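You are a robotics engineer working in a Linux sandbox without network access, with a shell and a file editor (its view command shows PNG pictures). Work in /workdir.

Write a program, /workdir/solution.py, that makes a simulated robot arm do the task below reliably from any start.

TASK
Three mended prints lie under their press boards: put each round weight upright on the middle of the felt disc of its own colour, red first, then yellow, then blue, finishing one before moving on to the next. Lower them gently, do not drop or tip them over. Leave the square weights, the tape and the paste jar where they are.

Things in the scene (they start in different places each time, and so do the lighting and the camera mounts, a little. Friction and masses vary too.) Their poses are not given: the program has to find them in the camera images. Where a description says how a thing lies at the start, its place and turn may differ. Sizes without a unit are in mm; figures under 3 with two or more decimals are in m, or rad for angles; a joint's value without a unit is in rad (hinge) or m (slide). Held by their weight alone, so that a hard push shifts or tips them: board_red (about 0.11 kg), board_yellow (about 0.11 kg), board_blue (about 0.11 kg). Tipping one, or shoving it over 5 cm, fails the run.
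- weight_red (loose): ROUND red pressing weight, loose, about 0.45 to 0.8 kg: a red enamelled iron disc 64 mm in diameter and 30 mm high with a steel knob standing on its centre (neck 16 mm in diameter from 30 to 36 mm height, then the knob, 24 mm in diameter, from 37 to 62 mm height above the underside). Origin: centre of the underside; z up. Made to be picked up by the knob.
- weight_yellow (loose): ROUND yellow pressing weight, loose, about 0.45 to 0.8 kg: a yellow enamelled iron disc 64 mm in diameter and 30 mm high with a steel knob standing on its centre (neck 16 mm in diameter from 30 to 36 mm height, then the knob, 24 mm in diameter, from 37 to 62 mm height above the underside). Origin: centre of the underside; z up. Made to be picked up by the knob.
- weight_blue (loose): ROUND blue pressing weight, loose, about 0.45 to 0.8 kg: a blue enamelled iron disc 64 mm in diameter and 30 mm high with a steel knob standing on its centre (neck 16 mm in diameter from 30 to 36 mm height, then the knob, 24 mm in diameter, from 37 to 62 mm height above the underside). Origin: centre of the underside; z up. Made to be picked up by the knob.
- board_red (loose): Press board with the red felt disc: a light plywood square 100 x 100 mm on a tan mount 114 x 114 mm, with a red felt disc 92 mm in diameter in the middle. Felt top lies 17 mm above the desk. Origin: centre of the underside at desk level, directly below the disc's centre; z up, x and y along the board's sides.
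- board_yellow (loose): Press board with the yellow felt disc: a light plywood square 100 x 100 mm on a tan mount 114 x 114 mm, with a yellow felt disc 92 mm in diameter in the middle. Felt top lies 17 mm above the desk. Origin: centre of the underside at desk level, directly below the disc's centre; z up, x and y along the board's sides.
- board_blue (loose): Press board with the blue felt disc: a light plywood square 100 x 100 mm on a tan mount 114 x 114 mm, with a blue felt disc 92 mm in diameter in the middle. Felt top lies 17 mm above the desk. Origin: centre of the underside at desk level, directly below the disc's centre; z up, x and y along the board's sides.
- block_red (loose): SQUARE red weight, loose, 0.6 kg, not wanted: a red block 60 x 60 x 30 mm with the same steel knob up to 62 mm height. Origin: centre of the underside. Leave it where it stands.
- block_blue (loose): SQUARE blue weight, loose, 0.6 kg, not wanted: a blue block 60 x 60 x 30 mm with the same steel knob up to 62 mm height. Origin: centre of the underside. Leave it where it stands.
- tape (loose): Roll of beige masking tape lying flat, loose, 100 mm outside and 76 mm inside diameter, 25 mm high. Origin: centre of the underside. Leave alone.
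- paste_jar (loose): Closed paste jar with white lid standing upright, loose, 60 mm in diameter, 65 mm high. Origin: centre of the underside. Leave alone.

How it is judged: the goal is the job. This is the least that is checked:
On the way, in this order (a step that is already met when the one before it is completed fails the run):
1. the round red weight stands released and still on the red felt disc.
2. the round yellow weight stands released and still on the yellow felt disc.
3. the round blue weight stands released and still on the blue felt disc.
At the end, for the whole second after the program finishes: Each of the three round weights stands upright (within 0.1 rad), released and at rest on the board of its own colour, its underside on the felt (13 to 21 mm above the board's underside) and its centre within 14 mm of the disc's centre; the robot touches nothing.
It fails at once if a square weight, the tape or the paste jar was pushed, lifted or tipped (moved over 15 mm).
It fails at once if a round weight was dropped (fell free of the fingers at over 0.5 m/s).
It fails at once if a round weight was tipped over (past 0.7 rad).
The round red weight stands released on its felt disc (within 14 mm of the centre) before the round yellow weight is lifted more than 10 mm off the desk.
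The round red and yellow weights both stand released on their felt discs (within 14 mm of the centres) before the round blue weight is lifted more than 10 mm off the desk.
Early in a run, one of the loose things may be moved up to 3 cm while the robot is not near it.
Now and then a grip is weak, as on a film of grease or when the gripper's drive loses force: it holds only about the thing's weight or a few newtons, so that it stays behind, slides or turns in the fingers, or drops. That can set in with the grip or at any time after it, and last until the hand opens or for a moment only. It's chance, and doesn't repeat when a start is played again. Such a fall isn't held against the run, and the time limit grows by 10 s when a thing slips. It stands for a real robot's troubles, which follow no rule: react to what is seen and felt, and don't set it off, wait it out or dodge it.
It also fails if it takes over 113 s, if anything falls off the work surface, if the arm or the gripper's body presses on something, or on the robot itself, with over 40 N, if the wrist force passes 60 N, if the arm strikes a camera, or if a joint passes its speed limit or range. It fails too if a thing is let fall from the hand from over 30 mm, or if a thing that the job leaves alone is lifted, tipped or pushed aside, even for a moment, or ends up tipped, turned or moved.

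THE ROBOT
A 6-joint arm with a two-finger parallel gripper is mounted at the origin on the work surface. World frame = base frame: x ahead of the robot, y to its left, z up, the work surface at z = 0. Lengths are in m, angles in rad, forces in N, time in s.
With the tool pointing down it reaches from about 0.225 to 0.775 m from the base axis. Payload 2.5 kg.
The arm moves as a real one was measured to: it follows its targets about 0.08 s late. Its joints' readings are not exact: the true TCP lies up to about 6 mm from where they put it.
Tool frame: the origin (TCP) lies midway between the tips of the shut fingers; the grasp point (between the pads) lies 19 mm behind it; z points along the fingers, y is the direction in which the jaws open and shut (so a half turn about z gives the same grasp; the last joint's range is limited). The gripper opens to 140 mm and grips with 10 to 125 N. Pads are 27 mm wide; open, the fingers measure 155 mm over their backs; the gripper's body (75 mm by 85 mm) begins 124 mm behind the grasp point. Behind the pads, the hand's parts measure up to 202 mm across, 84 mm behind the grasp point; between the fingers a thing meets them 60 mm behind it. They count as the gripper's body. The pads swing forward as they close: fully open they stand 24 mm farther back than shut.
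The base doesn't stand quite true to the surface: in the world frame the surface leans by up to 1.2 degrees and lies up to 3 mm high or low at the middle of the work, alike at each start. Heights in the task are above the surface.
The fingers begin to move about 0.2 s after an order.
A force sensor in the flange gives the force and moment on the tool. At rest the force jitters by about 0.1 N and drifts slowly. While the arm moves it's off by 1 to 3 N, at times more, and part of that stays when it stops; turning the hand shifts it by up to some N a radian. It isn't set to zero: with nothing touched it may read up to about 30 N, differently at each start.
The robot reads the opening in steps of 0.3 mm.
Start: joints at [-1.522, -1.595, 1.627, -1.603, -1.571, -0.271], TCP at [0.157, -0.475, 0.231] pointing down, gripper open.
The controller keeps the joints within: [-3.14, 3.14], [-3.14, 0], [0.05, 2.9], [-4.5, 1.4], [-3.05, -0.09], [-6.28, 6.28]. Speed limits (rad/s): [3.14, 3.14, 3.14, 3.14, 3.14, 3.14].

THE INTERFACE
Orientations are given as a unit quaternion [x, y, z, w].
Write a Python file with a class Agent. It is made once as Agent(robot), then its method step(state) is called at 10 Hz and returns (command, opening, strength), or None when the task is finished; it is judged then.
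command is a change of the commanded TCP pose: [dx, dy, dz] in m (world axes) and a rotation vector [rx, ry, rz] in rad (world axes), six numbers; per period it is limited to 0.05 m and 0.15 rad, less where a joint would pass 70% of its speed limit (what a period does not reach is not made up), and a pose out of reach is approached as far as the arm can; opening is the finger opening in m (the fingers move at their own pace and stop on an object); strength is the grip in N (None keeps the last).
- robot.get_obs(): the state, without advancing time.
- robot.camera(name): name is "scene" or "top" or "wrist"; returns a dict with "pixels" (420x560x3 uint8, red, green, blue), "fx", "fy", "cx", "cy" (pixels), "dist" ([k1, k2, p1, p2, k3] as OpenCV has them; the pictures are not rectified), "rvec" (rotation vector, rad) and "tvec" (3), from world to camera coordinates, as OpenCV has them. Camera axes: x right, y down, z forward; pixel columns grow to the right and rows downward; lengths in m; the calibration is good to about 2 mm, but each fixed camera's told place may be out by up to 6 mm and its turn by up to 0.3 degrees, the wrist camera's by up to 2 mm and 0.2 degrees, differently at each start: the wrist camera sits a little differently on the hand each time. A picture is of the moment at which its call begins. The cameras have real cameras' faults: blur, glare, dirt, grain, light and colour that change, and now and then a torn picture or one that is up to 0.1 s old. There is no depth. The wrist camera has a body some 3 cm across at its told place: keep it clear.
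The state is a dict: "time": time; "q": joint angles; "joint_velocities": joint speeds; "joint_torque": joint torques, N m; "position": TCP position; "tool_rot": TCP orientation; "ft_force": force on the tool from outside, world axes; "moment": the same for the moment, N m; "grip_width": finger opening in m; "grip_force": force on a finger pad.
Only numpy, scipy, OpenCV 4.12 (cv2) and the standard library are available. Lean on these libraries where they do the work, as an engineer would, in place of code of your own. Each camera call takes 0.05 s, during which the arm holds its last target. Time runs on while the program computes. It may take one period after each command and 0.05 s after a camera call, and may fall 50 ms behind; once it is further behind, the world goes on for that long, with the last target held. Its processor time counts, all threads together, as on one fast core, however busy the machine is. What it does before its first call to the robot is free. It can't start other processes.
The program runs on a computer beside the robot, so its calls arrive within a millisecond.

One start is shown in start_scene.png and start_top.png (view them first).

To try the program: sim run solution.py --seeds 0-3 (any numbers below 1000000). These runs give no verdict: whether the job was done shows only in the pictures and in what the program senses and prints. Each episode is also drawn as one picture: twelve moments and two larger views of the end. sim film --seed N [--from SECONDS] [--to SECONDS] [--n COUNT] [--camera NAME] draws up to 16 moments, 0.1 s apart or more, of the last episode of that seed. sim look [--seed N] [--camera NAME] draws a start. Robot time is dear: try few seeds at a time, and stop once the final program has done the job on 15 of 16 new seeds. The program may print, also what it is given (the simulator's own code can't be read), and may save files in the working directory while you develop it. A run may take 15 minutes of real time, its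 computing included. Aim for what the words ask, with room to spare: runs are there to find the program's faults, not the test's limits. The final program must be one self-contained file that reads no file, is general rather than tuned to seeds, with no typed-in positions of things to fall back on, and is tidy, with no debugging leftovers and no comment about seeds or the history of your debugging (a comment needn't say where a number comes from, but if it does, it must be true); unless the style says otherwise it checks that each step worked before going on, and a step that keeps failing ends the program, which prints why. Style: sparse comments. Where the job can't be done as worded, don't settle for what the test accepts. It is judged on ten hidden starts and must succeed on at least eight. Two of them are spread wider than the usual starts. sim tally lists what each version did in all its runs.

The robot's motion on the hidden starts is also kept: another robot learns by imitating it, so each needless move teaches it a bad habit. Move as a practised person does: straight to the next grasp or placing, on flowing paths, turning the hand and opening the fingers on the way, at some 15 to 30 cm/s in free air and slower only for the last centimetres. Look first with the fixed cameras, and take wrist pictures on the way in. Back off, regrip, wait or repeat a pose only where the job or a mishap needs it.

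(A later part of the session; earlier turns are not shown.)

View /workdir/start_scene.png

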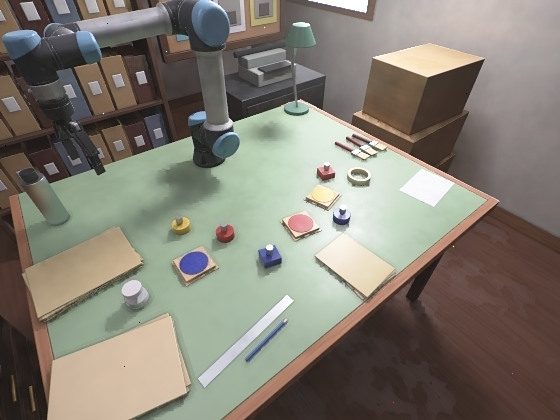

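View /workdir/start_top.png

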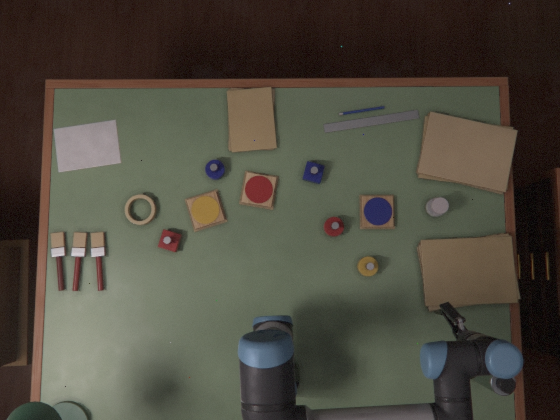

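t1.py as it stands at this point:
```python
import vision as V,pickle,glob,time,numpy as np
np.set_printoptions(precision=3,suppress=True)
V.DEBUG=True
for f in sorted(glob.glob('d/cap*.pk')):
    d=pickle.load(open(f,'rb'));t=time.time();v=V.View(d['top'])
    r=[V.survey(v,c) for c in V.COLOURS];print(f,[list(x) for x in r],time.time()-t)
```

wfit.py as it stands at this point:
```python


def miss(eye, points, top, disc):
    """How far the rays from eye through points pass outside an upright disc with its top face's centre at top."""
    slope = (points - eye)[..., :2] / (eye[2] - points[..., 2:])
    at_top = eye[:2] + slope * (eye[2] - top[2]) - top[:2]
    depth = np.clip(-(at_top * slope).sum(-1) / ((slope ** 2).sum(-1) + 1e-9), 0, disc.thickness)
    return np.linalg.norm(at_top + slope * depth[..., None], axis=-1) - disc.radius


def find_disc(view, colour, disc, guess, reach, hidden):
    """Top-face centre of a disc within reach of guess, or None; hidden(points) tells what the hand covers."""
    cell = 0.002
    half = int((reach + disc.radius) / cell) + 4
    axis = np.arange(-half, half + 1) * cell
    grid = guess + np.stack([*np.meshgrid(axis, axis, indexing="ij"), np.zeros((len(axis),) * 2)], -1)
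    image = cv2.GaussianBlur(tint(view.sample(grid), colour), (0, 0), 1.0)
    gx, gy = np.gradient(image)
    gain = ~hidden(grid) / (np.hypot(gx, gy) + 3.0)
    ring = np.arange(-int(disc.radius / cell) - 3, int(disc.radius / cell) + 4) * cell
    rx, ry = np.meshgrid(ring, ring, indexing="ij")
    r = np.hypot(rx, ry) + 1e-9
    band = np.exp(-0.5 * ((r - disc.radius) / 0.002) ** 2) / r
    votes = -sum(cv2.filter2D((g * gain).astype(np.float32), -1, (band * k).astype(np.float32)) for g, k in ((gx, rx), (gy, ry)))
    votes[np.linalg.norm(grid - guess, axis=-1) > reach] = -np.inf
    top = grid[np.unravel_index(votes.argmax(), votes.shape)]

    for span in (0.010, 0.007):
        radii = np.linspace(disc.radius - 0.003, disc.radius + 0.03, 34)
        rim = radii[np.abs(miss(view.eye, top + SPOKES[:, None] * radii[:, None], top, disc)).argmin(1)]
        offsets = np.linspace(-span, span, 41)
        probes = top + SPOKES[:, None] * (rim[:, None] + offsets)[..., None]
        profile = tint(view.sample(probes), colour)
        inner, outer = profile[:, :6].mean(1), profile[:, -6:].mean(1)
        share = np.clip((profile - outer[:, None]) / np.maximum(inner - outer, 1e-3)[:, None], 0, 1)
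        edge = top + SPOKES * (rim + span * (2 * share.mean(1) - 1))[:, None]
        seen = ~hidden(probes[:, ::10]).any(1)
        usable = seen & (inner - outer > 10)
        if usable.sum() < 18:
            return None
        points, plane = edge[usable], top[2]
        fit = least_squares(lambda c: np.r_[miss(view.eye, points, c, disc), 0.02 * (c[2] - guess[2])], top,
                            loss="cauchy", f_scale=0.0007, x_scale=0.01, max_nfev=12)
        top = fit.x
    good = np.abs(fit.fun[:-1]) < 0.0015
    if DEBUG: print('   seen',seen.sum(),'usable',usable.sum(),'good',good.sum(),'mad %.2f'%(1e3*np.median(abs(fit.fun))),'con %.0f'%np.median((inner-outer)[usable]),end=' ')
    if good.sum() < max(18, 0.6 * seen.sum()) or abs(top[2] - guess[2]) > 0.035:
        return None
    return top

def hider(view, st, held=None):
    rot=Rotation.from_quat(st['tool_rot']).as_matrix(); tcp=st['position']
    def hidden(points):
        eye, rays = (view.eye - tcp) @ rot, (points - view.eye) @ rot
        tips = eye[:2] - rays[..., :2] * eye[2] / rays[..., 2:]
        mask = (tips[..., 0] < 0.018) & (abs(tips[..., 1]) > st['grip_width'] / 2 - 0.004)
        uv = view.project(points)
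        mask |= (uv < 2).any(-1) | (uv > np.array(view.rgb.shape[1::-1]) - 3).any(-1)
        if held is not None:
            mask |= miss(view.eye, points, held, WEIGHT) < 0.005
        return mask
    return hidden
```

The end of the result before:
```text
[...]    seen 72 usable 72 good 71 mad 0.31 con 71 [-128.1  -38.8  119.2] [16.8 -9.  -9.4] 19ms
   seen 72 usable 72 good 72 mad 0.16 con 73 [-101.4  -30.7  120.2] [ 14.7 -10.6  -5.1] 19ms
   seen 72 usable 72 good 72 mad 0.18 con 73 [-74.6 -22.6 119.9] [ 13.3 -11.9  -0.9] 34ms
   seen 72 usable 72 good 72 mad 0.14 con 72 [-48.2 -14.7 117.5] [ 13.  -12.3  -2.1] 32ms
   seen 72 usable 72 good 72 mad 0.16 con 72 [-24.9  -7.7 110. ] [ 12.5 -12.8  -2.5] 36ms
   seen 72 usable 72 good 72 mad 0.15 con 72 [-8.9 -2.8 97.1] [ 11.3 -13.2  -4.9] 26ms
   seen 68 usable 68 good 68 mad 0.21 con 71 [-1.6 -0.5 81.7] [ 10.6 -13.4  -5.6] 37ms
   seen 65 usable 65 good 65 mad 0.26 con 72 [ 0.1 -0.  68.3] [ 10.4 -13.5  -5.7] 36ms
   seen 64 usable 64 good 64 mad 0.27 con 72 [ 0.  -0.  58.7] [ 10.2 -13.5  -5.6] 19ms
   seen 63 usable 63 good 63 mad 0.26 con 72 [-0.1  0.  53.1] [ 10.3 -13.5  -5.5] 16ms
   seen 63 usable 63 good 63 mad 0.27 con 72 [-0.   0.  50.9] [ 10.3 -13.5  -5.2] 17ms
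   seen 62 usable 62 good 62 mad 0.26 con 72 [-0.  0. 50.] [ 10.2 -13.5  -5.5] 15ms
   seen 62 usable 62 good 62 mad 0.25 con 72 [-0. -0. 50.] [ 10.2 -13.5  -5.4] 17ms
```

```bash
cd /workdir; cat > t3.py <<'E'
import sys
src=open('vision.py').read()+open('wfit.py').read()
src=src.replace("    return top\n","    return top,points[good]\n").replace("profile = tint(view.sample(probes), colour)","profile = tint(255*(view.sample(probes)/255)**G, colour)").replace("inner - outer > 10","inner - outer > 5")
exec(src)
import pickle,glob,time,itertools
np.set_printoptions(precision=1,suppress=True,linewidth=150)
for f in sorted(glob.glob('d/hov*')):
  log,pics,top=pickle.load(open(f,'rb'))
  for (c,k),grp in itertools.groupby(pics,lambda p:p[:2]):
    grp=list(grp)[3:10];g=grp[0][2];print(c,k,g*1e3);disc=WEIGHT if k=='weight' else FELT
    for G in (1,2.2):
      obs=[]
      for _,_,g,st,sh in grp:
        v=View(sh);r=find_disc(v,c,disc,g,0.05,hider(v,st))
        if r: obs.append((v.eye,*r))
      fit=least_squares(lambda p:np.concatenate([miss(e,pts,p[:3],disc)-p[3] for e,t,pts in obs]),np.r_[obs[-1][1],0],loss='cauchy',f_scale=5e-4,x_scale=.01)
      print('  ',G,np.array([o[1][2]-g[2] for o in obs])*1e3,'joint',(fit.x-np.r_[g,0])*1e3)
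E
python3 t3.py
```

```text
red weight [430.4 199.1  30. ]
   1 [-12.7 -10.8  -8.4  -9.3 -10.8 -11.2 -11.6] joint [ 0.7 -1.2  7.6 -1.7]
   2.2 [-6.6 -4.7 -3.1 -3.6 -5.3 -6.2 -6.7] joint [ 0.4 -1.   6.6 -1.1]
yellow weight [635.  -64.4  30. ]
   1 [ 3.   4.1  3.7  1.9  0.5 -1.1 -1.5] joint [ 3.3 -3.9  6.2 -0.4]
   2.2 [ 3.   3.1  3.6  2.5  0.6 -0.  -0.8] joint [ 3.4 -3.6  5.9 -0.2]
yellow felt [547.2 377.   17. ]
   1 [10.1  9.2  7.2  5.9  4.7  4.6  4.4] joint [-0.8 -1.2  2.6  0.4]
   2.2 [11.1 10.7  8.2  7.5  6.3  6.   5.5] joint [-0.8 -1.   3.3  0.4]
blue weight [ 676.1 -180.6   30. ]
   1 [ -6.4  -7.5  -6.1  -6.4  -9.3 -11.4 -12.5] joint [ 3.1 -5.1  5.  -1.1]
   2.2 [ -4.2  -4.   -3.4  -4.7  -7.3  -9.4 -11.1] joint [ 3.1 -5.2  4.9 -0.8]
red weight [524.6 411.8  30. ]
   1 [-2.4 -3.2 -5.  -6.9 -6.8 -6.7 -7.6] joint [  1.8 -23.9   8.   -1.3]
   2.2 [ 1.8  1.2 -0.3 -2.  -1.8 -1.8 -3.1] joint [  2.4 -24.    9.6  -1.1]
yellow weight [ 333.8 -263.6   30. ]
   1 [7.1 7.3 7.5 8.  7.2 6.6 6.4] joint [  9.7 -17.4   7.2   0.1]
   2.2 [2.2 4.2 6.2 7.2 5.8 5.  4.7] joint [ 10.2 -17.1   8.7  -0.3]
yellow felt [ 509.7 -156.1   17. ]
   1 [6.9 7.  6.8 7.3 6.7 6.3 6.1] joint [ 10.8 -13.7   7.7  -0.1]
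   2.2 [8.3 8.7 8.5 9.2 7.6 6.9 6.4] joint [ 11.1 -13.    7.2   0.2]
blue weight [700.7 -98.7  30. ]
   1 [-5.1 -0.9 -2.1 -2.5 -4.9 -5.6 -5.7] joint [ 13.4 -12.9   8.   -1.1]
   2.2 [-1.4  2.3  2.1  2.1  0.1 -0.9 -1.5] joint [ 13.6 -12.7   7.8  -0.7]
```

```bash
cd /workdir; cat > solution.py <<'E'
"""Put the round red, yellow and blue weights on the felt discs of their own colours.

The top camera finds the things, the wrist camera refines each on the way in,
and the force sensor tells when a weight has come to stand on its felt.
"""
from collections import namedtuple
from itertools import combinations

import cv2
import numpy as np
from scipy.optimize import least_squares
from scipy.spatial.transform import Rotation

cv2.setNumThreads(1)

COLOURS = ("red", "yellow", "blue")

# Upright cylinders, each located by the centre of its top face.
Disc = namedtuple("Disc", "radius thickness coloured")
WEIGHT = Disc(0.032, 0.030, True)
FELT = Disc(0.046, 0.001, True)
KNOB = Disc(0.012, 0.004, False)
FELT_HEIGHT = 0.017
KNOB_RISE = 0.032        # top of the knob over the weight's top face
TIP_GAP = 0.009          # fingertips over the weight's top face when gripping
TRAVEL_HEIGHT = 0.14     # of the fingertips; a held weight clears everything
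BASE_BERTH = 0.32

PERIOD = 0.1
SPEED, CREEP = 0.28, 0.015
ACCELERATION, BRAKING = 0.8, 0.4
OPEN, SHUT, GRIP = 0.062, 0.0, 40.0
ATTEMPTS = 4

UP = np.array([0.0, 0.0, 1.0])
ANGLES = np.linspace(0, 2 * np.pi, 72, endpoint=False)
SPOKES = np.c_[np.cos(ANGLES), np.sin(ANGLES), np.zeros_like(ANGLES)]


class Mishap(Exception):
    """A step went wrong and may be tried again."""


class Failure(Exception):
    """The job cannot be finished."""


def unit(v):
    return v / (np.linalg.norm(v) + 1e-9)


def apart(a, b):
    return np.hypot(*(a[:2] - b[:2]))


def clamp(v, length):
    return unit(v) * min(np.linalg.norm(v), length)


# ---------------------------------------------------------------- seeing

def tint(rgb, colour):
    r, g, b = np.moveaxis(rgb, -1, 0)
    if colour == "red":
        return r - g - 0.7 * np.abs(g - b)
    if colour == "yellow":
        return np.minimum(r, g) - b
    return b - np.maximum(r, g)


def purity(rgb, colour):
    return tint(rgb, colour) / (np.maximum.reduce(np.moveaxis(rgb, -1, 0)) + 20)


def miss(eye, points, top, disc):
    """How far the rays from eye through points pass outside a disc."""
    slope = (points - eye)[..., :2] / (eye[2] - points[..., 2:])
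    at_top = eye[:2] + slope * (eye[2] - top[2]) - top[:2]
    depth = np.clip(-(at_top * slope).sum(-1) / ((slope ** 2).sum(-1) + 1e-9), 0, disc.thickness)
    return np.linalg.norm(at_top + slope * depth[..., None], axis=-1) - disc.radius


def along_ray(eye, point, z):
    return eye + (point - eye) * (z - eye[2]) / (point[..., 2:] - eye[2])


class View:
    """One undistorted picture with its geometry."""

    def __init__(self, shot):
        lens = np.array([[shot["fx"], 0, shot["cx"]], [0, shot["fy"], shot["cy"]], [0, 0, 1]])
        pixels = cv2.undistort(shot["pixels"], lens, np.asarray(shot["dist"], float))
        self.rgb = cv2.GaussianBlur(pixels.astype(np.float32), (0, 0), 0.7)
        rotation = Rotation.from_rotvec(shot["rvec"]).as_matrix()
        self.eye = -rotation.T @ shot["tvec"]
        self.matrix = lens @ rotation

    def project(self, points):
        h = (points - self.eye) @ self.matrix.T
        return h[..., :2] / h[..., 2:]

    def sample(self, points):
        uv = self.project(points).astype(np.float32)
        return cv2.remap(self.rgb, uv, None, cv2.INTER_LINEAR, borderMode=cv2.BORDER_REPLICATE)

    def on_plane(self, uv, z):
        return along_ray(self.eye, self.eye + np.c_[uv, np.ones(len(uv))] @ np.linalg.inv(self.matrix).T, z)


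class FixedView(View):
    def blobs(self, colour):
        """Rough centres of compact patches of a colour within the arm's reach."""
        image = cv2.GaussianBlur(purity(self.rgb, colour), (0, 0), 0.8)
        centres = []
        for level in np.arange(0.6, 0.08, -0.04):
            mask = (image > level).astype(np.uint8)
            for contour in cv2.findContours(mask, cv2.RETR_LIST, cv2.CHAIN_APPROX_SIMPLE)[0]:
                if len(contour) < 4 or cv2.contourArea(contour) < 100:
                    continue
                rim = self.on_plane(contour[:, 0], WEIGHT.thickness)[:, :2].astype(np.float32)
                xy, radius = cv2.minEnclosingCircle(rim)
                centre = np.array([*xy, WEIGHT.thickness])
                compact = cv2.contourArea(cv2.convexHull(rim)) > 0.55 * np.pi * radius ** 2
                if (compact and 0.024 < radius < 0.056 and 0.2 < np.hypot(*xy) < 0.82
                        and all(apart(centre, other) > 0.02 for other in centres)):
                    centres.append(centre)
        return centres

    def outline(self, colour, centre):
        """Per spoke, the radius at which the colour falls off and its purity inside and outside of that."""
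        radii = np.linspace(0.018, 0.060, 50)
        profile = purity(self.sample(centre + SPOKES[:, None] * radii[:, None]), colour)
        profile = cv2.GaussianBlur(profile, (0, 1), 2.0)
        peak = np.gradient(profile, axis=1).argmin(1)
        inner, outer = (profile[np.arange(len(peak)), np.clip(peak + k, 0, len(radii) - 1)] for k in (-7, 7))
        return radii[peak], inner, outer

    def survey(self, colour):
        """The felt and the round weight of a colour, as far as they show."""
        basis = np.column_stack([np.ones_like(ANGLES)] + [f(k * ANGLES) for k in (1, 2, 4) for f in (np.cos, np.sin)])
        best = {}
        for centre in self.blobs(colour):
            for _ in range(2):
                radii, inner, outer = self.outline(colour, centre)
                terms = np.linalg.lstsq(basis, radii, rcond=None)[0]
                for _ in range(5):
                    trust = 1 / np.hypot(basis @ terms - radii, 0.001)
                    terms = np.linalg.lstsq(basis * trust[:, None], radii * trust, rcond=None)[0]
                centre[:2] += terms[1:3]
            size, corners = terms[0], np.hypot(*terms[5:])
            if (np.median(abs(basis @ terms - radii)) > 0.002 or corners > 0.002 or not 0.029 < size < 0.049
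                    or np.median(inner - outer) < 0.06 or np.median(inner) < 0.18):
                continue
            disc = FELT if size > 0.040 else WEIGHT
            score = np.median(2 * inner - outer)
            if disc not in best or score > best[disc][0]:
                best[disc] = score, along_ray(self.eye, centre, FELT_HEIGHT) if disc is FELT else centre
        return {disc: centre for disc, (_, centre) in best.items()}


class WristView(View):
    def __init__(self, shot, state, held=None):
        super().__init__(shot)
        self.tcp, self.opening, self.held = state["position"], state["grip_width"], held
        self.tool = Rotation.from_quat(state["tool_rot"]).as_matrix()

    def hidden(self, points):
        """Which points lie outside the picture or behind the fingers or the held weight."""
        eye, rays = (self.eye - self.tcp) @ self.tool, (points - self.eye) @ self.tool
        tips = eye[:2] - rays[..., :2] * eye[2] / rays[..., 2:]
        mask = (tips[..., 0] < 0.018) & (abs(tips[..., 1]) > self.opening / 2 - 0.004)
        uv = self.project(points)
        mask |= (uv < 4).any(-1) | (uv > np.array(self.rgb.shape[1::-1]) - 5).any(-1)
        if self.held is not None:
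            mask |= miss(self.eye, points, self.held, WEIGHT) < 0.005
        return mask

    def strength(self, points, colour, disc):
        return tint(self.sample(points), colour) * (1 if disc.coloured else -1)

    def vote(self, colour, disc, guess, reach):
        """The place near guess whose surrounding colour edges best form the disc's rim."""
        cell = 0.002
        half, rim = int((reach + disc.radius) / cell) + 4, int(disc.radius / cell) + 3
        grid = guess + cell * np.stack(np.mgrid[-half:half + 1, -half:half + 1, 0:1], -1)[:, :, 0]
        slopes = np.gradient(cv2.GaussianBlur(self.strength(grid, colour, disc), (0, 0), 1.0))
        gain = ~self.hidden(grid) / (np.hypot(*slopes) + 3.0)
        ring = cell * np.mgrid[-rim:rim + 1, -rim:rim + 1]
        radius = np.hypot(*ring) + 1e-9
        inward = -ring / radius * np.exp(-0.5 * ((radius - disc.radius) / cell) ** 2)
        votes = sum(cv2.filter2D(slope * gain, -1, kernel) for slope, kernel in zip(slopes, inward))
        votes[np.linalg.norm(grid - guess, axis=-1) > reach] = -np.inf
        return grid[np.unravel_index(votes.argmax(), votes.shape)]

    def find(self, colour, disc, guess, reach):
        """The disc within reach of guess, fitted to its outline and put at the height of guess; or None."""
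        top = self.vote(colour, disc, guess, reach)
        radii = disc.radius + np.linspace(-0.003, 0.03, 34)
        for span in (0.010, 0.007) if disc.coloured else (0.006, 0.005):
            rim = radii[abs(miss(self.eye, top + SPOKES[:, None] * radii[:, None], top, disc)).argmin(1)]
            probes = top + SPOKES[:, None] * (rim[:, None] + np.linspace(-span, span, 41))[..., None]
            profile = self.strength(probes, colour, disc)
            inner, outer = profile[:, :6].mean(1), profile[:, -6:].mean(1)
            share = np.clip((profile - outer[:, None]) / np.maximum(inner - outer, 1e-3)[:, None], 0, 1).mean(1)
            seen = ~self.hidden(probes[:, ::10]).any(1)
            edge = (top + SPOKES * (rim + span * (2 * share - 1))[:, None])[seen & (inner - outer > 8)]
            if len(edge) < 20:
                return None
            fit = least_squares(lambda c: np.r_[miss(self.eye, edge, c, disc), 0.05 * (c[2] - guess[2])], top,
                                loss="cauchy", f_scale=0.0007, x_scale=0.01, max_nfev=8)
            top = fit.x
        on_rim = (abs(fit.fun[:-1]) < 0.0015).sum()
        if on_rim < max(20, 0.6 * seen.sum()) or abs(top[2] - guess[2]) > (0.035 if disc.coloured else 0.07):
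            return None
        return along_ray(self.eye, top, guess[2])


class Track:
    """A disc's place, refined from wrist pictures: the parallax between them gives its height."""

    def __init__(self, colour, disc, guess):
        self.colour, self.disc, self.top = colour, disc, guess.copy()
        self.expected_z = guess[2]
        self.rays = []
        self.sure = False

    def update(self, view):
        seen = view.find(self.colour, self.disc, self.top, 0.04 if self.rays else 0.06)
        if seen is None:
            return
        self.rays.append((view.eye, seen))
        z = self.height()
        recent = [along_ray(eye, point, z) for eye, point in self.rays[-3:]]
        self.top = np.median(recent, axis=0) if len(recent) == 3 else recent[-1]
        self.sure = len(recent) > 1 and max(apart(point, self.top) for point in recent[-2:]) < 0.003

    def height(self):
        lines = [(along_ray(eye, point, 0.0), (point - eye) / (point[2] - eye[2])) for eye, point in self.rays]
        heights = [self.expected_z]
        for (foot_a, slope_a), (foot_b, slope_b) in combinations(lines, 2):
            gap, parallax = foot_b - foot_a, slope_a - slope_b
            if np.linalg.norm(parallax) > 0.1:
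                z = gap @ parallax / (parallax @ parallax)
                if abs(z - self.expected_z) < 0.016 and np.linalg.norm(gap - z * parallax) < 0.002:
                    heights.append(z)
        return np.median(heights)


# ---------------------------------------------------------------- moving

def bezier(a, b, c):
    t = np.linspace(0, 1, 40)[:, None]
    return (1 - t) ** 2 * a + 2 * t * (1 - t) * b + t ** 2 * c


def facing(point):
    """The hand pointing down, its camera on the side away from the base."""
    return Rotation.from_euler("xz", [np.pi, np.arctan2(point[1], point[0])])


class Path:
    """A polyline with a speed profile that eases into its bends and its end."""

    def __init__(self, points, end_speed=CREEP):
        along = np.r_[0, np.cumsum(np.linalg.norm(np.diff(points, axis=0), axis=1))]
        self.length = max(along[-1], 1e-4)
        self.stations, step = np.linspace(0, self.length, int(self.length / 0.002) + 3, retstep=True)
        self.points = np.column_stack([np.interp(self.stations, along, axis) for axis in np.transpose(points)])
        bend = np.linalg.norm(np.gradient(np.gradient(self.points, step, axis=0), step, axis=0), axis=1)
        self.limit = np.clip(np.sqrt(1.5 * ACCELERATION / (bend + 1e-6)), 0.08, SPEED)
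        self.limit[-1] = end_speed
        for i in reversed(range(len(self.limit) - 1)):
            self.limit[i] = min(self.limit[i], np.sqrt(self.limit[i + 1] ** 2 + 2 * BRAKING * step))
        self.done = self.speed = 0.0

    @classmethod
    def arch(cls, start, goal, height):
        """Straight up, across at height and straight down, with rounded corners and a bow around the base."""
        first, last = np.array([*start[:2], max(height, start[2])]), np.array([*goal[:2], height])
        middle = (first + last) / 2
        berth = min(BASE_BERTH, np.hypot(*start[:2]), np.hypot(*goal[:2]))
        middle[:2] += 2 * unit(middle[:2]) * max(0.0, berth - np.hypot(*middle[:2]))
        corner = min(0.08, np.linalg.norm(last - first) / 2)
        out, back = first + corner * unit(middle - first), last + corner * unit(middle - last)
        leave = np.array([*start[:2], min(start[2] + 0.04, first[2])])
        enter = np.array([*goal[:2], min(goal[2] + 0.045, height)])
        return cls(np.vstack([start, bezier(leave, first, out), bezier(out, middle, back),
                              bezier(back, last, enter), goal]))

    @property
    def left(self):
        return self.length - self.done

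    def advance(self, stop_short=0.0):
        limit = np.interp(self.done + self.speed * PERIOD / 2, self.stations, self.limit)
        self.speed = min(self.speed + ACCELERATION * PERIOD, limit, max(self.left - stop_short, 0.0) / PERIOD)
        self.done += self.speed * PERIOD
        return np.array([np.interp(self.done, self.stations, axis) for axis in self.points.T])


# ---------------------------------------------------------------- the job

class Agent:
    def __init__(self, robot):
        self.robot = robot
        self.state = robot.get_obs()
        self.target = np.array(self.state["position"], float)
        self.rotation = Rotation.from_quat(self.state["tool_rot"])
        self.last_move = np.zeros(3)
        self.opening = OPEN
        self.held = None         # the held weight's top face in the tool frame
        self.desk = 0.0          # the desk's height where it was last measured
        self.weights, self.felts = {}, {}
        self.script = self.job()

    def step(self, state):
        self.state = state
        try:
            return next(self.script, None)
        except Failure as reason:
            print(f"Stopped: {reason}")
            return None

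    def order(self, point):
        turn = clamp((facing(point) * self.rotation.inv()).as_rotvec(), 0.13)
        self.last_move = clamp(point - self.target, 0.04)
        self.target = self.target + self.last_move
        self.rotation = Rotation.from_rotvec(turn) * self.rotation
        return np.r_[self.last_move, turn], self.opening, GRIP

    def held_top(self):
        return self.state["position"] + Rotation.from_quat(self.state["tool_rot"]).apply(self.held)

    def look(self):
        self.state = self.robot.get_obs()
        return WristView(self.robot.camera("wrist"), self.state, None if self.held is None else self.held_top())

    def push(self):
        return self.state["ft_force"][2]

    def move(self, *points):
        path = Path([self.target, *points])
        while path.left > 1e-6:
            yield self.order(path.advance())

    def brake(self):
        while np.linalg.norm(self.last_move) > 0.01:
            yield self.order(self.target + 0.5 * self.last_move)

    def job(self):
        yield from self.survey()
        for colour in COLOURS:
            for attempt in range(ATTEMPTS):
                try:
                    if attempt:
                        yield from self.find_again(colour)
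                    yield from self.pick(colour)
                    yield from self.place(colour)
                    break
                except Mishap as mishap:
                    print(f"{colour} weight: {mishap}")
            else:
                self.opening = OPEN
                yield from self.move(np.array([*self.target[:2], self.desk + TRAVEL_HEIGHT]))
                raise Failure(f"the {colour} weight is not on its felt after {ATTEMPTS} attempts")
        yield from self.move(self.target + 0.07 * UP)

    def survey(self):
        for camera in ("top",) * 4 + ("scene",) * 2:
            view = FixedView(self.robot.camera(camera))
            for colour in COLOURS:
                found = view.survey(colour)
                for disc, places in ((WEIGHT, self.weights), (FELT, self.felts)):
                    if disc in found:
                        places.setdefault(colour, found[disc])
            if len(self.weights) == len(self.felts) == len(COLOURS):
                return
            yield self.order(self.target)
        raise Failure("the fixed cameras do not show all three round weights and felt discs")

    def approach(self, track, offset, commit):
        """Go to offset from a tracked disc; the last commit metres wait for agreeing pictures.

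        Yields each order with the distance left.
        """
        goal = track.top + offset
        path = Path.arch(self.target, goal, self.desk + TRAVEL_HEIGHT)
        shift, waited = np.zeros(3), 0
        while path.left > 1e-6:
            if path.left < 0.21 and (path.left > commit or not track.sure):
                track.update(self.look())
            correction = track.top + offset - goal - shift
            shift += clamp(0.7 * correction, 0.012)
            ready = track.sure and (np.linalg.norm(correction) < 0.005 or path.left < commit - 1e-4)
            point = path.advance(0.0 if ready else commit)
            waited += path.speed < 1e-3
            if waited > 10:
                raise Mishap("the wrist camera does not show it where expected")
            yield self.order(point + shift), path.left

    def pick(self, colour):
        self.opening = OPEN
        guess = self.weights[colour]
        track = Track(colour, WEIGHT, np.array([*guess[:2], self.desk + WEIGHT.thickness]))
        free = self.push()
        for order, left in self.approach(track, TIP_GAP * UP, 0.038):
            if left > 0.03:
                free = self.push()
            elif self.push() - free > 12:
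                raise Mishap("the fingers met something on the way down")
            yield order
        self.weights[colour] = track.top
        self.desk = track.top[2] - WEIGHT.thickness
        self.opening = SHUT
        for _ in range(12):
            yield self.order(self.target)
            if self.state["grip_width"] < 0.032 and self.state["grip_force"] > 5:
                break
        if not self.holding():
            raise Mishap("the fingers did not close on the knob")
        self.held = np.array([0.0, 0.0, TIP_GAP])

    def holding(self):
        return 0.018 < self.state["grip_width"] < 0.032

    def check_hold(self, colour):
        if not self.holding():
            raise Mishap("it slipped out of the fingers")
        self.weights[colour] = self.held_top()

    def place(self, colour):
        track = Track(colour, FELT, np.array([*self.felts[colour][:2], self.desk + FELT_HEIGHT]))
        hang = WEIGHT.thickness + TIP_GAP
        free = self.push()
        for order, left in self.approach(track, (hang + 0.005) * UP, 0.035):
            self.check_hold(colour)
            if left > 0.03:
                free = self.push()
            elif self.push() - free > 6:
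                break
            yield order
        self.felts[colour] = track.top
        while self.push() - free < 6:
            self.check_hold(colour)
            if self.target[2] < track.top[2] + hang - 0.02:
                raise Mishap("no felt was felt under it")
            yield self.order(self.target - CREEP * PERIOD * UP)
        self.opening, self.held = OPEN, None
        yield self.order(np.array([*self.target[:2], self.state["position"][2]]))
        for _ in range(15):
            yield self.order(self.target)
            if self.state["grip_width"] > 0.045:
                break
        self.look()

    def find_again(self, colour):
        self.held, self.opening = None, OPEN
        yield from self.brake()
        yield from self.move(np.array([*self.target[:2], 0.2]))
        for _ in range(3):
            self.look()
            yield self.order(self.target)
        raise Failure("lost")
E
cat > devtail.py <<'E'

import pickle as _pk
_A=Agent
class _R:
    def __init__(s,r): s.r=r;s.pics=[]
    def get_obs(s): return s.r.get_obs()
    def camera(s,n):
        st=s.r.get_obs();c=s.r.camera(n);s.pics.append((n,st,c));return c
_ev=[]
_u=Track.update
def _upd(s,v):
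    n=len(s.rays);_u(s,v)
    _ev.append((s.colour,s.disc.radius,s.top.copy(),s.rays[-1][1].copy() if len(s.rays)>n else None,s.sure,v.tcp.copy(),id(s),_now[0]))
Track.update=_upd
_now=[0]
class Agent(_A):
    def __init__(s,r):
        s.log=[];_A.__init__(s,_R(r))
    def step(s,st):
        _now[0]=st['time']
        try: c=_A.step(s,st)
        except Exception:
            import traceback;traceback.print_exc();c=None
        s.log.append((st,s.target.copy(),s.opening,s.held is not None))
        if c is None:
            k='%d'%(abs(s.robot.pics[0][2]['tvec'][0])*1e6);print('log',k)
            _pk.dump((s.log,s.robot.pics,_ev),open('d/run_%s.pk'%k,'wb'))
        return c
E
cat > show.py <<'E'
import pickle,sys,numpy as np
np.set_printoptions(precision=1,suppress=True,linewidth=170)
log,pics,ev=pickle.load(open('d/run_%s.pk'%sys.argv[1],'rb'))
a,b=(float(x) for x in sys.argv[2:4])
for st,c,o,h in log:
    if a<=st['time']<=b:
        e=[x for x in ev if x[7]==st['time']]
        print('%.2f'%st['time'],st['position']*1e3,c*1e3,'F',st['ft_force'],'w%.1f g%.1f'%(st['grip_width']*1e3,st['grip_force']),o,int(h),*[(x[0],x[2]*1e3,None if x[3] is None else x[3][:2]*1e3,bool(x[4])) for x in e])
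E
cat > dev.sh <<'E'
cat solution.py devtail.py > dev.py; sim run dev.py --seeds $1
E
cat > t1.py <<'E'
import solution as S,pickle,glob,time,numpy as np
np.set_printoptions(precision=3,suppress=True)
for f in sorted(glob.glob('d/cap*.pk')):
  d=pickle.load(open(f,'rb'))
  for cam in('top','scene'):
    t=time.time();v=S.FixedView(d[cam])
    r=[v.survey(c) for c in S.COLOURS];print(cam,*[x.get(k,np.zeros(2))[:2] for x in r for k in(S.WEIGHT,S.FELT)],'%.2f'%(time.time()-t))
E
python3 t1.py; sh dev.sh 0-1
```

```text
top [ 0.599 -0.339] [0.379 0.334] [0.63  0.103] [ 0.439 -0.085] [ 0.645 -0.189] [0.62  0.368] 0.19
scene [ 0.601 -0.339] [0.368 0.338] [0.631 0.097] [0. 0.] [ 0.646 -0.191] [0.612 0.369] 0.11
top [ 0.41  -0.231] [ 0.529 -0.334] [ 0.664 -0.081] [0.551 0.01 ] [0.619 0.229] [0.378 0.383] 0.12
scene [ 0.423 -0.23 ] [ 0.529 -0.328] [0. 0.] [ 0.665 -0.076] [0.63  0.221] [0.379 0.383] 0.10
top [0.43  0.199] [0.561 0.204] [ 0.635 -0.064] [0.547 0.377] [ 0.676 -0.181] [0.541 0.039] 0.10
scene [0.425 0.198] [0.547 0.209] [ 0.632 -0.068] [0. 0.] [ 0.673 -0.184] [0.527 0.042] 0.09
top [0.525 0.412] [0.535 0.27 ] [ 0.334 -0.263] [ 0.51  -0.156] [ 0.701 -0.099] [0.547 0.003] 0.11
scene [0.545 0.386] [0.544 0.255] [0. 0.] [ 0.341 -0.276] [ 0.719 -0.118] [ 0.557 -0.011] 0.11
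top [0.617 0.154] [ 0.374 -0.251] [0.512 0.123] [ 0.559 -0.251] [0.346 0.345] [0.533 0.338] 0.13
scene [0.625 0.15 ] [ 0.369 -0.25 ] [0. 0.] [0.507 0.129] [0.349 0.342] [0.529 0.343] 0.10
top [0.424 0.423] [0.591 0.399] [0.629 0.18 ] [ 0.539 -0.036] [0.417 0.152] [ 0.49  -0.178] 0.10
scene [0.434 0.407] [0.591 0.395] [0. 0.] [0.631 0.178] [0.427 0.14 ] [ 0.489 -0.182] 0.11
top [ 0.541 -0.347] [0.429 0.078] [ 0.441 -0.094] [0.581 0.021] [0.521 0.205] [0.345 0.424] 0.18
scene [ 0.549 -0.346] [0.43  0.083] [0. 0.] [ 0.437 -0.086] [0. 0.] [0. 0.] 0.09
top [ 0.421 -0.385] [ 0.45  -0.187] [ 0.634 -0.25 ] [0.596 0.399] [0.447 0.012] [0.557 0.13 ] 0.16
scene [ 0.424 -0.383] [ 0.443 -0.18 ] [ 0.638 -0.25 ] [0. 0.] [0.453 0.012] [0.554 0.135] 0.11
seed 0: ran (13.1 s)
  peaks (forces smoothed over 0.04 s; joint_speed as a share of its limit): {'wrist_N': 8.97, 'joint_speed': 0.29}
  printed:
    yellow weight: it slipped out of the fingers
    Stopped: lost
    log 130
seed 1: ran (22.05 s)
  peaks (forces smoothed over 0.04 s; joint_speed as a share of its limit): {'wrist_N': 10.35, 'joint_speed': 0.31}
  printed:
    log 23939
seed 0 drawn, picture: /workdir/pics/film_12_0.png
seed 1 drawn, picture: /workdir/pics/film_12_1.png
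2 run
```

```bash
cd /workdir; python3 show.py 130 3 14; python3 show.py 23939 6.5 9
```

View /workdir/pics/film_12_1.png

```text
3.10 [425.7 185.8 128.1] [431.1 198.   93.5] F [  2.8  12.4 -26.1] w62.0 g0.0 0.062 0 ('red', array([431.3, 197.9,  37.8]), array([431.4, 197.9]), True)
3.25 [430.2 195.6 107.9] [431.3 197.9  76.7] F [  2.4  11.5 -25.9] w62.0 g0.0 0.062 0 ('red', array([431.4, 197.8,  38.2]), array([431.3, 197.7]), True)
3.40 [431.4 198.   88.4] [431.4 197.9  63.7] F [  1.2  11.7 -26.4] w62.0 g0.0 0.062 0
3.50 [431.4 197.9  73.7] [431.4 197.8  54.7] F [  2.6  12.7 -29.3] w62.0 g0.0 0.062 0
3.60 [431.3 197.8  61.7] [431.4 197.8  49.7] F [  1.3  11.6 -30. ] w62.0 g0.0 0.062 0
3.70 [431.2 197.8  53.6] [431.4 197.8  48.2] F [  1.9  11.8 -28.6] w62.0 g0.0 0.062 0
3.80 [431.3 197.8  49.5] [431.4 197.8  47.2] F [  2.1  11.4 -28.3] w62.0 g0.0 0.062 0
3.90 [431.4 197.8  48. ] [431.4 197.8  47.2] F [  2.1  11.4 -28.6] w62.0 g0.0 0.0 0
4.00 [431.4 197.8  47.3] [431.4 197.8  47.2] F [  1.2  12.3 -28.3] w62.0 g0.0 0.0 0
4.10 [431.4 197.8  47.2] [431.4 197.8  47.2] F [  1.5  12.2 -28.1] w62.0 g0.0 0.0 0
4.20 [431.4 197.8  47.2] [431.4 197.8  47.2] F [  1.6  12.4 -28. ] w39.8 g0.0 0.0 0
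4.30 [431.7 197.9  47.5] [431.4 197.8  55.2] F [  1.8  12.7 -25.8] w21.1 g40.0 0.0 1
4.40 [430.8 197.7  49.4] [431.4 197.8  71.2] F [  0.4  11.9 -36.1] w21.1 g39.3 0.0 1
4.50 [430.7 197.7  59. ] [431.7 197.9  95.2] F [  1.8  11.5 -36.4] w21.1 g39.3 0.0 1
4.60 [430.9 197.7  76.9] [438.2 198.2 120.3] F [  2.5  12.5 -35.9] w21.1 g39.3 0.0 1
4.70 [433.4 197.9 100.8] [460.  208.4 137.3] F [  0.7  10.8 -34.1] w21.1 g39.3 0.0 1 ('red', array([570.6, 217.9,  25.2]), array([570.6, 217.9]), False)
4.85 [444.5 201.3 125. ] [487.7 213.  146.9] F [ -1.5   9.1 -37.5] w21.1 g39.2 0.0 1 ('red', array([571.2, 218.6,  25.2]), array([571.2, 218.6]), True)
5.00 [467.9 209.7 139.9] [516.9 214.8 145. ] F [ -1.1  10.9 -36. ] w21.1 g39.3 0.0 1 ('red', array([572. , 217.8,  21. ]), array([571.7, 218.1]), True)
5.15 [496.3 213.6 146.1] [542.  216.2 140.9] F [ -4.1  11.5 -35.1] w21.1 g39.3 0.0 1 ('red', array([572. , 217.8,  21. ]), array([572. , 217.1]), True)
5.30 [524.  215.3 143.3] [561.2 216.9 133.2] F [  0.8  12.1 -35.1] w21.1 g39.3 0.0 1 ('red', array([572. , 217.3,  22.4]), array([571.4, 216.5]), True)
5.45 [547.5 216.4 138.1] [570.7 216.8 120.2] F [ -0.2  12.7 -32.9] w21.1 g39.3 0.0 1 ('red', array([571.8, 216.6,  23.4]), array([571.6, 216.2]), True)
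5.60 [563.9 216.8 128.7] [571.7 216.5 102.3] F [  1.3  13.2 -31.7] w21.1 g39.3 0.0 1 ('red', array([571.7, 216.3,  24.4]), array([571.1, 215.7]), True)
5.75 [571.  216.7 114.3] [571.7 216.4  88.4] F [  3.3  12.2 -30.9] w21.1 g39.4 0.0 1
5.85 [571.3 216.4  98.5] [571.7 216.3  78.2] F [  2.2  12.1 -35. ] w21.1 g39.3 0.0 1
5.95 [571.2 216.3  85.4] [571.7 216.3  71.9] F [  3.1  12.2 -34.1] w21.1 g39.3 0.0 1
6.05 [571.1 216.2  76.1] [571.7 216.3  69.8] F [  1.6  12.3 -34.4] w21.1 g39.3 0.0 1
6.15 [571.1 216.2  71. ] [571.7 216.3  68.4] F [  2.2  12.5 -34.2] w21.1 g39.3 0.0 1
6.25 [571.2 216.3  68.8] [571.7 216.3  66.9] F [  1.8  12.  -34.2] w21.1 g39.3 0.0 1
6.35 [571.2 216.3  67.4] [571.7 216.3  65.4] F [  2.2  12.6 -33.6] w21.1 g39.3 0.0 1
6.45 [571.3 216.2  65.9] [571.7 216.3  63.9] F [  2.   12.6 -33.8] w21.1 g39.3 0.0 1
6.55 [571.2 216.3  64.4] [571.7 216.3  62.4] F [  1.4  11.9 -33.9] w21.1 g39.3 0.0 1
6.65 [571.3 216.2  63. ] [571.7 216.3  63. ] F [ -0.9  11.2 -23. ] w21.1 g40.2 0.062 0
6.75 [571.7 216.3  63.1] [571.7 216.3  63. ] F [ -0.3  12.2 -23.1] w21.1 g40.3 0.062 0
6.85 [571.7 216.3  63.1] [571.7 216.3  63. ] F [  1.3  12.4 -27.2] w21.1 g39.9 0.062 0
6.95 [571.7 216.3  63. ] [571.7 216.3  63. ] F [  1.6  13.2 -27.9] w43.6 g0.0 0.062 0
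7.05 [571.7 216.3  63. ] [571.7 216.3  71. ] F [  1.7  12.9 -28.1] w61.7 g0.0 0.062 0
7.20 [571.4 216.3  65.3] [571.7 216.3  87. ] F [  2.   13.2 -29.6] w62.0 g0.0 0.062 0
7.30 [571.4 216.2  75.1] [571.8 215.6 111. ] F [  2.1  11.5 -30.4] w62.0 g0.0 0.062 0
7.40 [571.5 216.1  93.1] [573.8 207.  128.8] F [  1.8  12.6 -28.4] w62.0 g0.0 0.062 0
7.50 [572.7 213.1 115. ] [578.3 187.1 141.4] F [  2.   13.8 -27.6] w62.0 g0.0 0.062 0
7.60 [575.4 201.6 131.8] [584.3 160.4 147.2] F [  2.3  14.1 -29. ] w62.0 g0.0 0.062 0
7.70 [580.3 180.3 142.7] [590.4 133.1 148.2] F [  1.8  14.6 -29.2] w62.0 g0.0 0.062 0
7.80 [586.2 153.8 147.4] [596.6 105.8 148.2] F [  2.5  14.1 -27.8] w62.0 g0.0 0.062 0
7.90 [592.2 126.5 148.3] [602.7  78.5 148.2] F [  2.4  15.2 -27.3] w62.0 g0.0 0.062 0
8.00 [598.3  99.1 148.3] [608.9  51.2 148.2] F [  0.9  13.5 -28.3] w62.0 g0.0 0.062 0
8.10 [604.5  71.8 148.3] [618.9  23.3 148.2] F [  2.6  14.2 -28. ] w62.0 g0.0 0.062 0 ('yellow', array([640.4, -64.9,  38.2]), array([640.4, -64.9]), False)
8.25 [612.1  42.8 148.3] [626.   -4.8 147.4] F [  1.9  15.2 -28.4] w62.0 g0.0 0.062 0 ('yellow', array([640.1, -65.8,  38.2]), array([640.1, -65.8]), True)
8.40 [621.2  14.9 148. ] [631.9 -32.6 139. ] F [  2.   16.2 -27.2] w62.0 g0.0 0.062 0 ('yellow', array([639.5, -67.1,  34.3]), array([639.8, -66.6]), True)
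8.55 [628.2 -13.1 145. ] [635.7 -54.2 123. ] F [  2.5  16.1 -27.8] w62.0 g0.0 0.062 0 ('yellow', array([638.5, -68.6,  30.3]), array([638.3, -68.3]), True)
8.70 [633.5 -39.2 134.3] [637.3 -66.1 103. ] F [  2.5  15.2 -26. ] w62.0 g0.0 0.062 0 ('yellow', array([637.5, -68.9,  30.3]), array([636.7, -68.9]), True)
8.85 [636.6 -58.  117.1] [637.2 -68.8  82.8] F [  2.   16.  -27.3] w62.0 g0.0 0.062 0 ('yellow', array([636.9, -68.8,  30.9]), array([636.2, -68.6]), True)
9.00 [637.6 -67.1  97. ] [637.  -68.7  68.1] F [  2.7  13.7 -25.5] w62.0 g0.0 0.062 0 ('yellow', array([636.9, -68.6,  33.1]), array([635.8, -68.4]), True)
9.15 [637.3 -68.9  78.4] [636.9 -68.6  56.3] F [  3.9  15.1 -26.5] w62.0 g0.0 0.062 0
9.25 [637.  -68.7  65.4] [636.9 -68.6  48.2] F [  3.2  14.6 -28.2] w62.0 g0.0 0.062 0
9.35 [636.8 -68.6  54.4] [636.9 -68.6  43.9] F [  4.1  14.8 -29.3] w62.0 g0.0 0.062 0
9.45 [636.7 -68.6  47.2] [636.9 -68.6  42.4] F [  2.9  14.8 -28.2] w62.0 g0.0 0.062 0
9.55 [636.8 -68.6  43.6] [636.9 -68.6  42.1] F [  3.   14.6 -28.8] w62.0 g0.0 0.062 0
9.65 [636.8 -68.6  42.3] [636.9 -68.6  42.1] F [  2.8  13.9 -28. ] w62.0 g0.0 0.0 0
9.75 [636.9 -68.6  42.1] [636.9 -68.6  42.1] F [  2.7  13.8 -28.2] w62.0 g0.0 0.0 0
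9.85 [636.9 -68.6  42.1] [636.9 -68.6  42.1] F [  3.1  14.  -27.9] w62.0 g0.0 0.0 0
9.95 [636.9 -68.6  42.1] [636.9 -68.6  42.1] F [  2.9  14.  -27.9] w39.8 g0.0 0.0 0
10.05 [637.1 -68.5  42.4] [636.9 -68.6  50.1] F [  3.1  16.2 -24.3] w21.4 g40.7 0.0 1
10.15 [636.2 -68.4  43.9] [636.9 -68.6  66.1] F [  2.6  15.7 -37.9] w21.4 g39.5 0.0 1
10.25 [636.2 -68.4  53.6] [636.8 -68.2  90. ] F [  1.6  15.3 -33.3] w20.8 g39.0 0.0 1
10.35 [636.7 -68.5  72.1] [634.6 -57.5 125.9] F [  3.2  13.3 -30.4] w3.9 g0.0 0.062 0
10.45 [637.  -67.3  92.4] [634.3 -55.7 131.9] F [  2.8  15.7 -28.2] w0.0 g0.0 0.062 0
10.55 [636.4 -64.5 103.4] [634.3 -55.7 139.9] F [  3.3  14.8 -27.5] w0.0 g0.0 0.062 0
10.65 [635.8 -63.  110.1] [634.3 -55.7 155.9] F [  3.6  14.1 -28.5] w22.2 g0.0 0.062 0
10.75 [635.5 -62.8 120.2] [634.3 -55.7 172.9] F [  2.4  13.5 -29. ] w47.3 g0.0 0.062 0
10.85 [635.8 -62.9 136.1] [634.3 -55.7 185.2] F [  2.3  14.  -29.8] w62.0 g0.0 0.062 0
10.95 [636.  -63.  151.9] [634.3 -55.7 193.6] F [  4.4  14.1 -28.7] w62.0 g0.0 0.062 0
11.05 [635.9 -63.  163.3] [634.3 -55.7 198. ] F [  4.2  14.9 -28.3] w62.0 g0.0 0.062 0
11.15 [635.9 -62.9 170.7] [634.3 -55.7 199.5] F [  2.4  14.8 -29.1] w62.0 g0.0 0.062 0
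11.25 [635.9 -62.9 174.5] [634.3 -55.7 200. ] F [  2.6  14.7 -28.7] w62.0 g0.0 0.062 0
11.35 [635.8 -62.9 175.8] [634.3 -55.7 200. ] F [  2.1  14.9 -29.2] w62.0 g0.0 0.062 0
11.50 [635.8 -62.9 176.1] [634.3 -55.7 200. ] F [  2.5  14.9 -29.5] w62.0 g0.0 0.062 0
11.65 [635.7 -62.9 176.1] [634.3 -55.7 200. ] F [  2.6  15.1 -29.2] w62.0 g0.0 0.062 0
11.80 [635.7 -62.9 176.1] [634.3 -55.7 200. ] F [  2.8  15.  -29.1] w62.0 g0.0 0.062 0
6.50 [546.3 261.7 106.9] [545.7 260.6  79.4] F [  4.5 -10.7 -10.7] w21.1 g39.9 0.0 1
6.60 [545.4 260.8  89.5] [545.7 260.5  70. ] F [  2.7 -10.4 -14.9] w21.1 g39.8 0.0 1
6.70 [545.1 260.5  76.6] [545.7 260.5  64.8] F [  1.1 -12.3 -13.2] w21.1 g39.8 0.0 1
6.80 [545.  260.4  68.2] [545.7 260.5  63.3] F [  3.   -9.8 -14.9] w21.1 g39.8 0.0 1
6.90 [545.1 260.4  64. ] [545.7 260.5  64. ] F [ -2.3 -11.1   3.5] w21.1 g41.3 0.062 0
7.00 [545.6 260.5  64.2] [545.7 260.5  64. ] F [ 4.2 -9.8 -8.8] w21.1 g40.2 0.062 0
7.10 [545.2 260.4  64.5] [545.7 260.5  64. ] F [  3.2 -10.7 -13.2] w21.1 g39.8 0.062 0
7.20 [545.6 260.5  65. ] [545.7 260.5  64. ] F [  2.8 -10.7  -7.3] w43.4 g0.0 0.062 0
7.30 [545.7 260.5  65.1] [545.7 260.5  72. ] F [  2.8 -10.7  -7.6] w61.7 g0.0 0.062 0
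7.45 [545.4 260.4  67.4] [545.7 260.5  88. ] F [  2.8 -10.   -7.9] w62.0 g0.0 0.062 0
7.55 [545.4 260.4  77.2] [545.4 259.8 111.9] F [  2.5 -11.4  -8.6] w62.0 g0.0 0.062 0
7.65 [545.4 260.2  95.1] [542.  251.5 129.2] F [  2.4 -11.6  -8.4] w62.0 g0.0 0.062 0
7.75 [544.6 257.3 116.8] [534.2 232.1 141.4] F [  3.1 -11.2  -5.3] w62.0 g0.0 0.062 0
7.85 [540. 246. 133.] [523.9 206.7 146.8] F [ 2.5 -8.1 -6.9] w62.0 g0.0 0.062 0
7.95 [531.9 225.4 143.6] [513.4 180.8 147.8] F [ 5.4 -9.5 -5.3] w62.0 g0.0 0.062 0
8.05 [521.8 200.2 148.1] [503.  154.8 147.8] F [ 1.9 -8.5 -8.3] w62.0 g0.0 0.062 0
8.15 [511.2 174.2 148.9] [492.5 128.9 147.8] F [  4.2 -11.6  -7. ] w62.0 g0.0 0.062 0
8.25 [500.6 148.2 148.9] [482.  102.9 147.8] F [  1.9 -10.   -7.3] w62.0 g0.0 0.062 0
8.35 [490.1 122.2 148.9] [471.5  76.9 147.8] F [  2.  -10.5  -7.3] w62.0 g0.0 0.062 0
8.45 [479.6  96.2 148.9] [461.   51.  147.8] F [  5.1 -10.5  -7.8] w62.0 g0.0 0.062 0
8.55 [469.1  70.3 148.9] [450.5  25.  147.8] F [ 3.2 -9.9 -7. ] w62.0 g0.0 0.062 0
8.65 [458.6  44.3 148.9] [440.   -0.9 147.8] F [  3.6 -11.   -7.3] w62.0 g0.0 0.062 0
8.75 [448.2  18.4 148.9] [429.5 -26.9 147.8] F [  4.5 -11.2  -7.3] w62.0 g0.0 0.062 0
8.85 [437.7  -7.6 148.9] [419.  -52.9 147.8] F [  4.6 -12.4  -7. ] w62.0 g0.0 0.062 0
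8.95 [427.2 -33.5 148.8] [408.5 -78.8 147.8] F [  3.1 -11.4  -8.2] w62.0 g0.0 0.062 0
```

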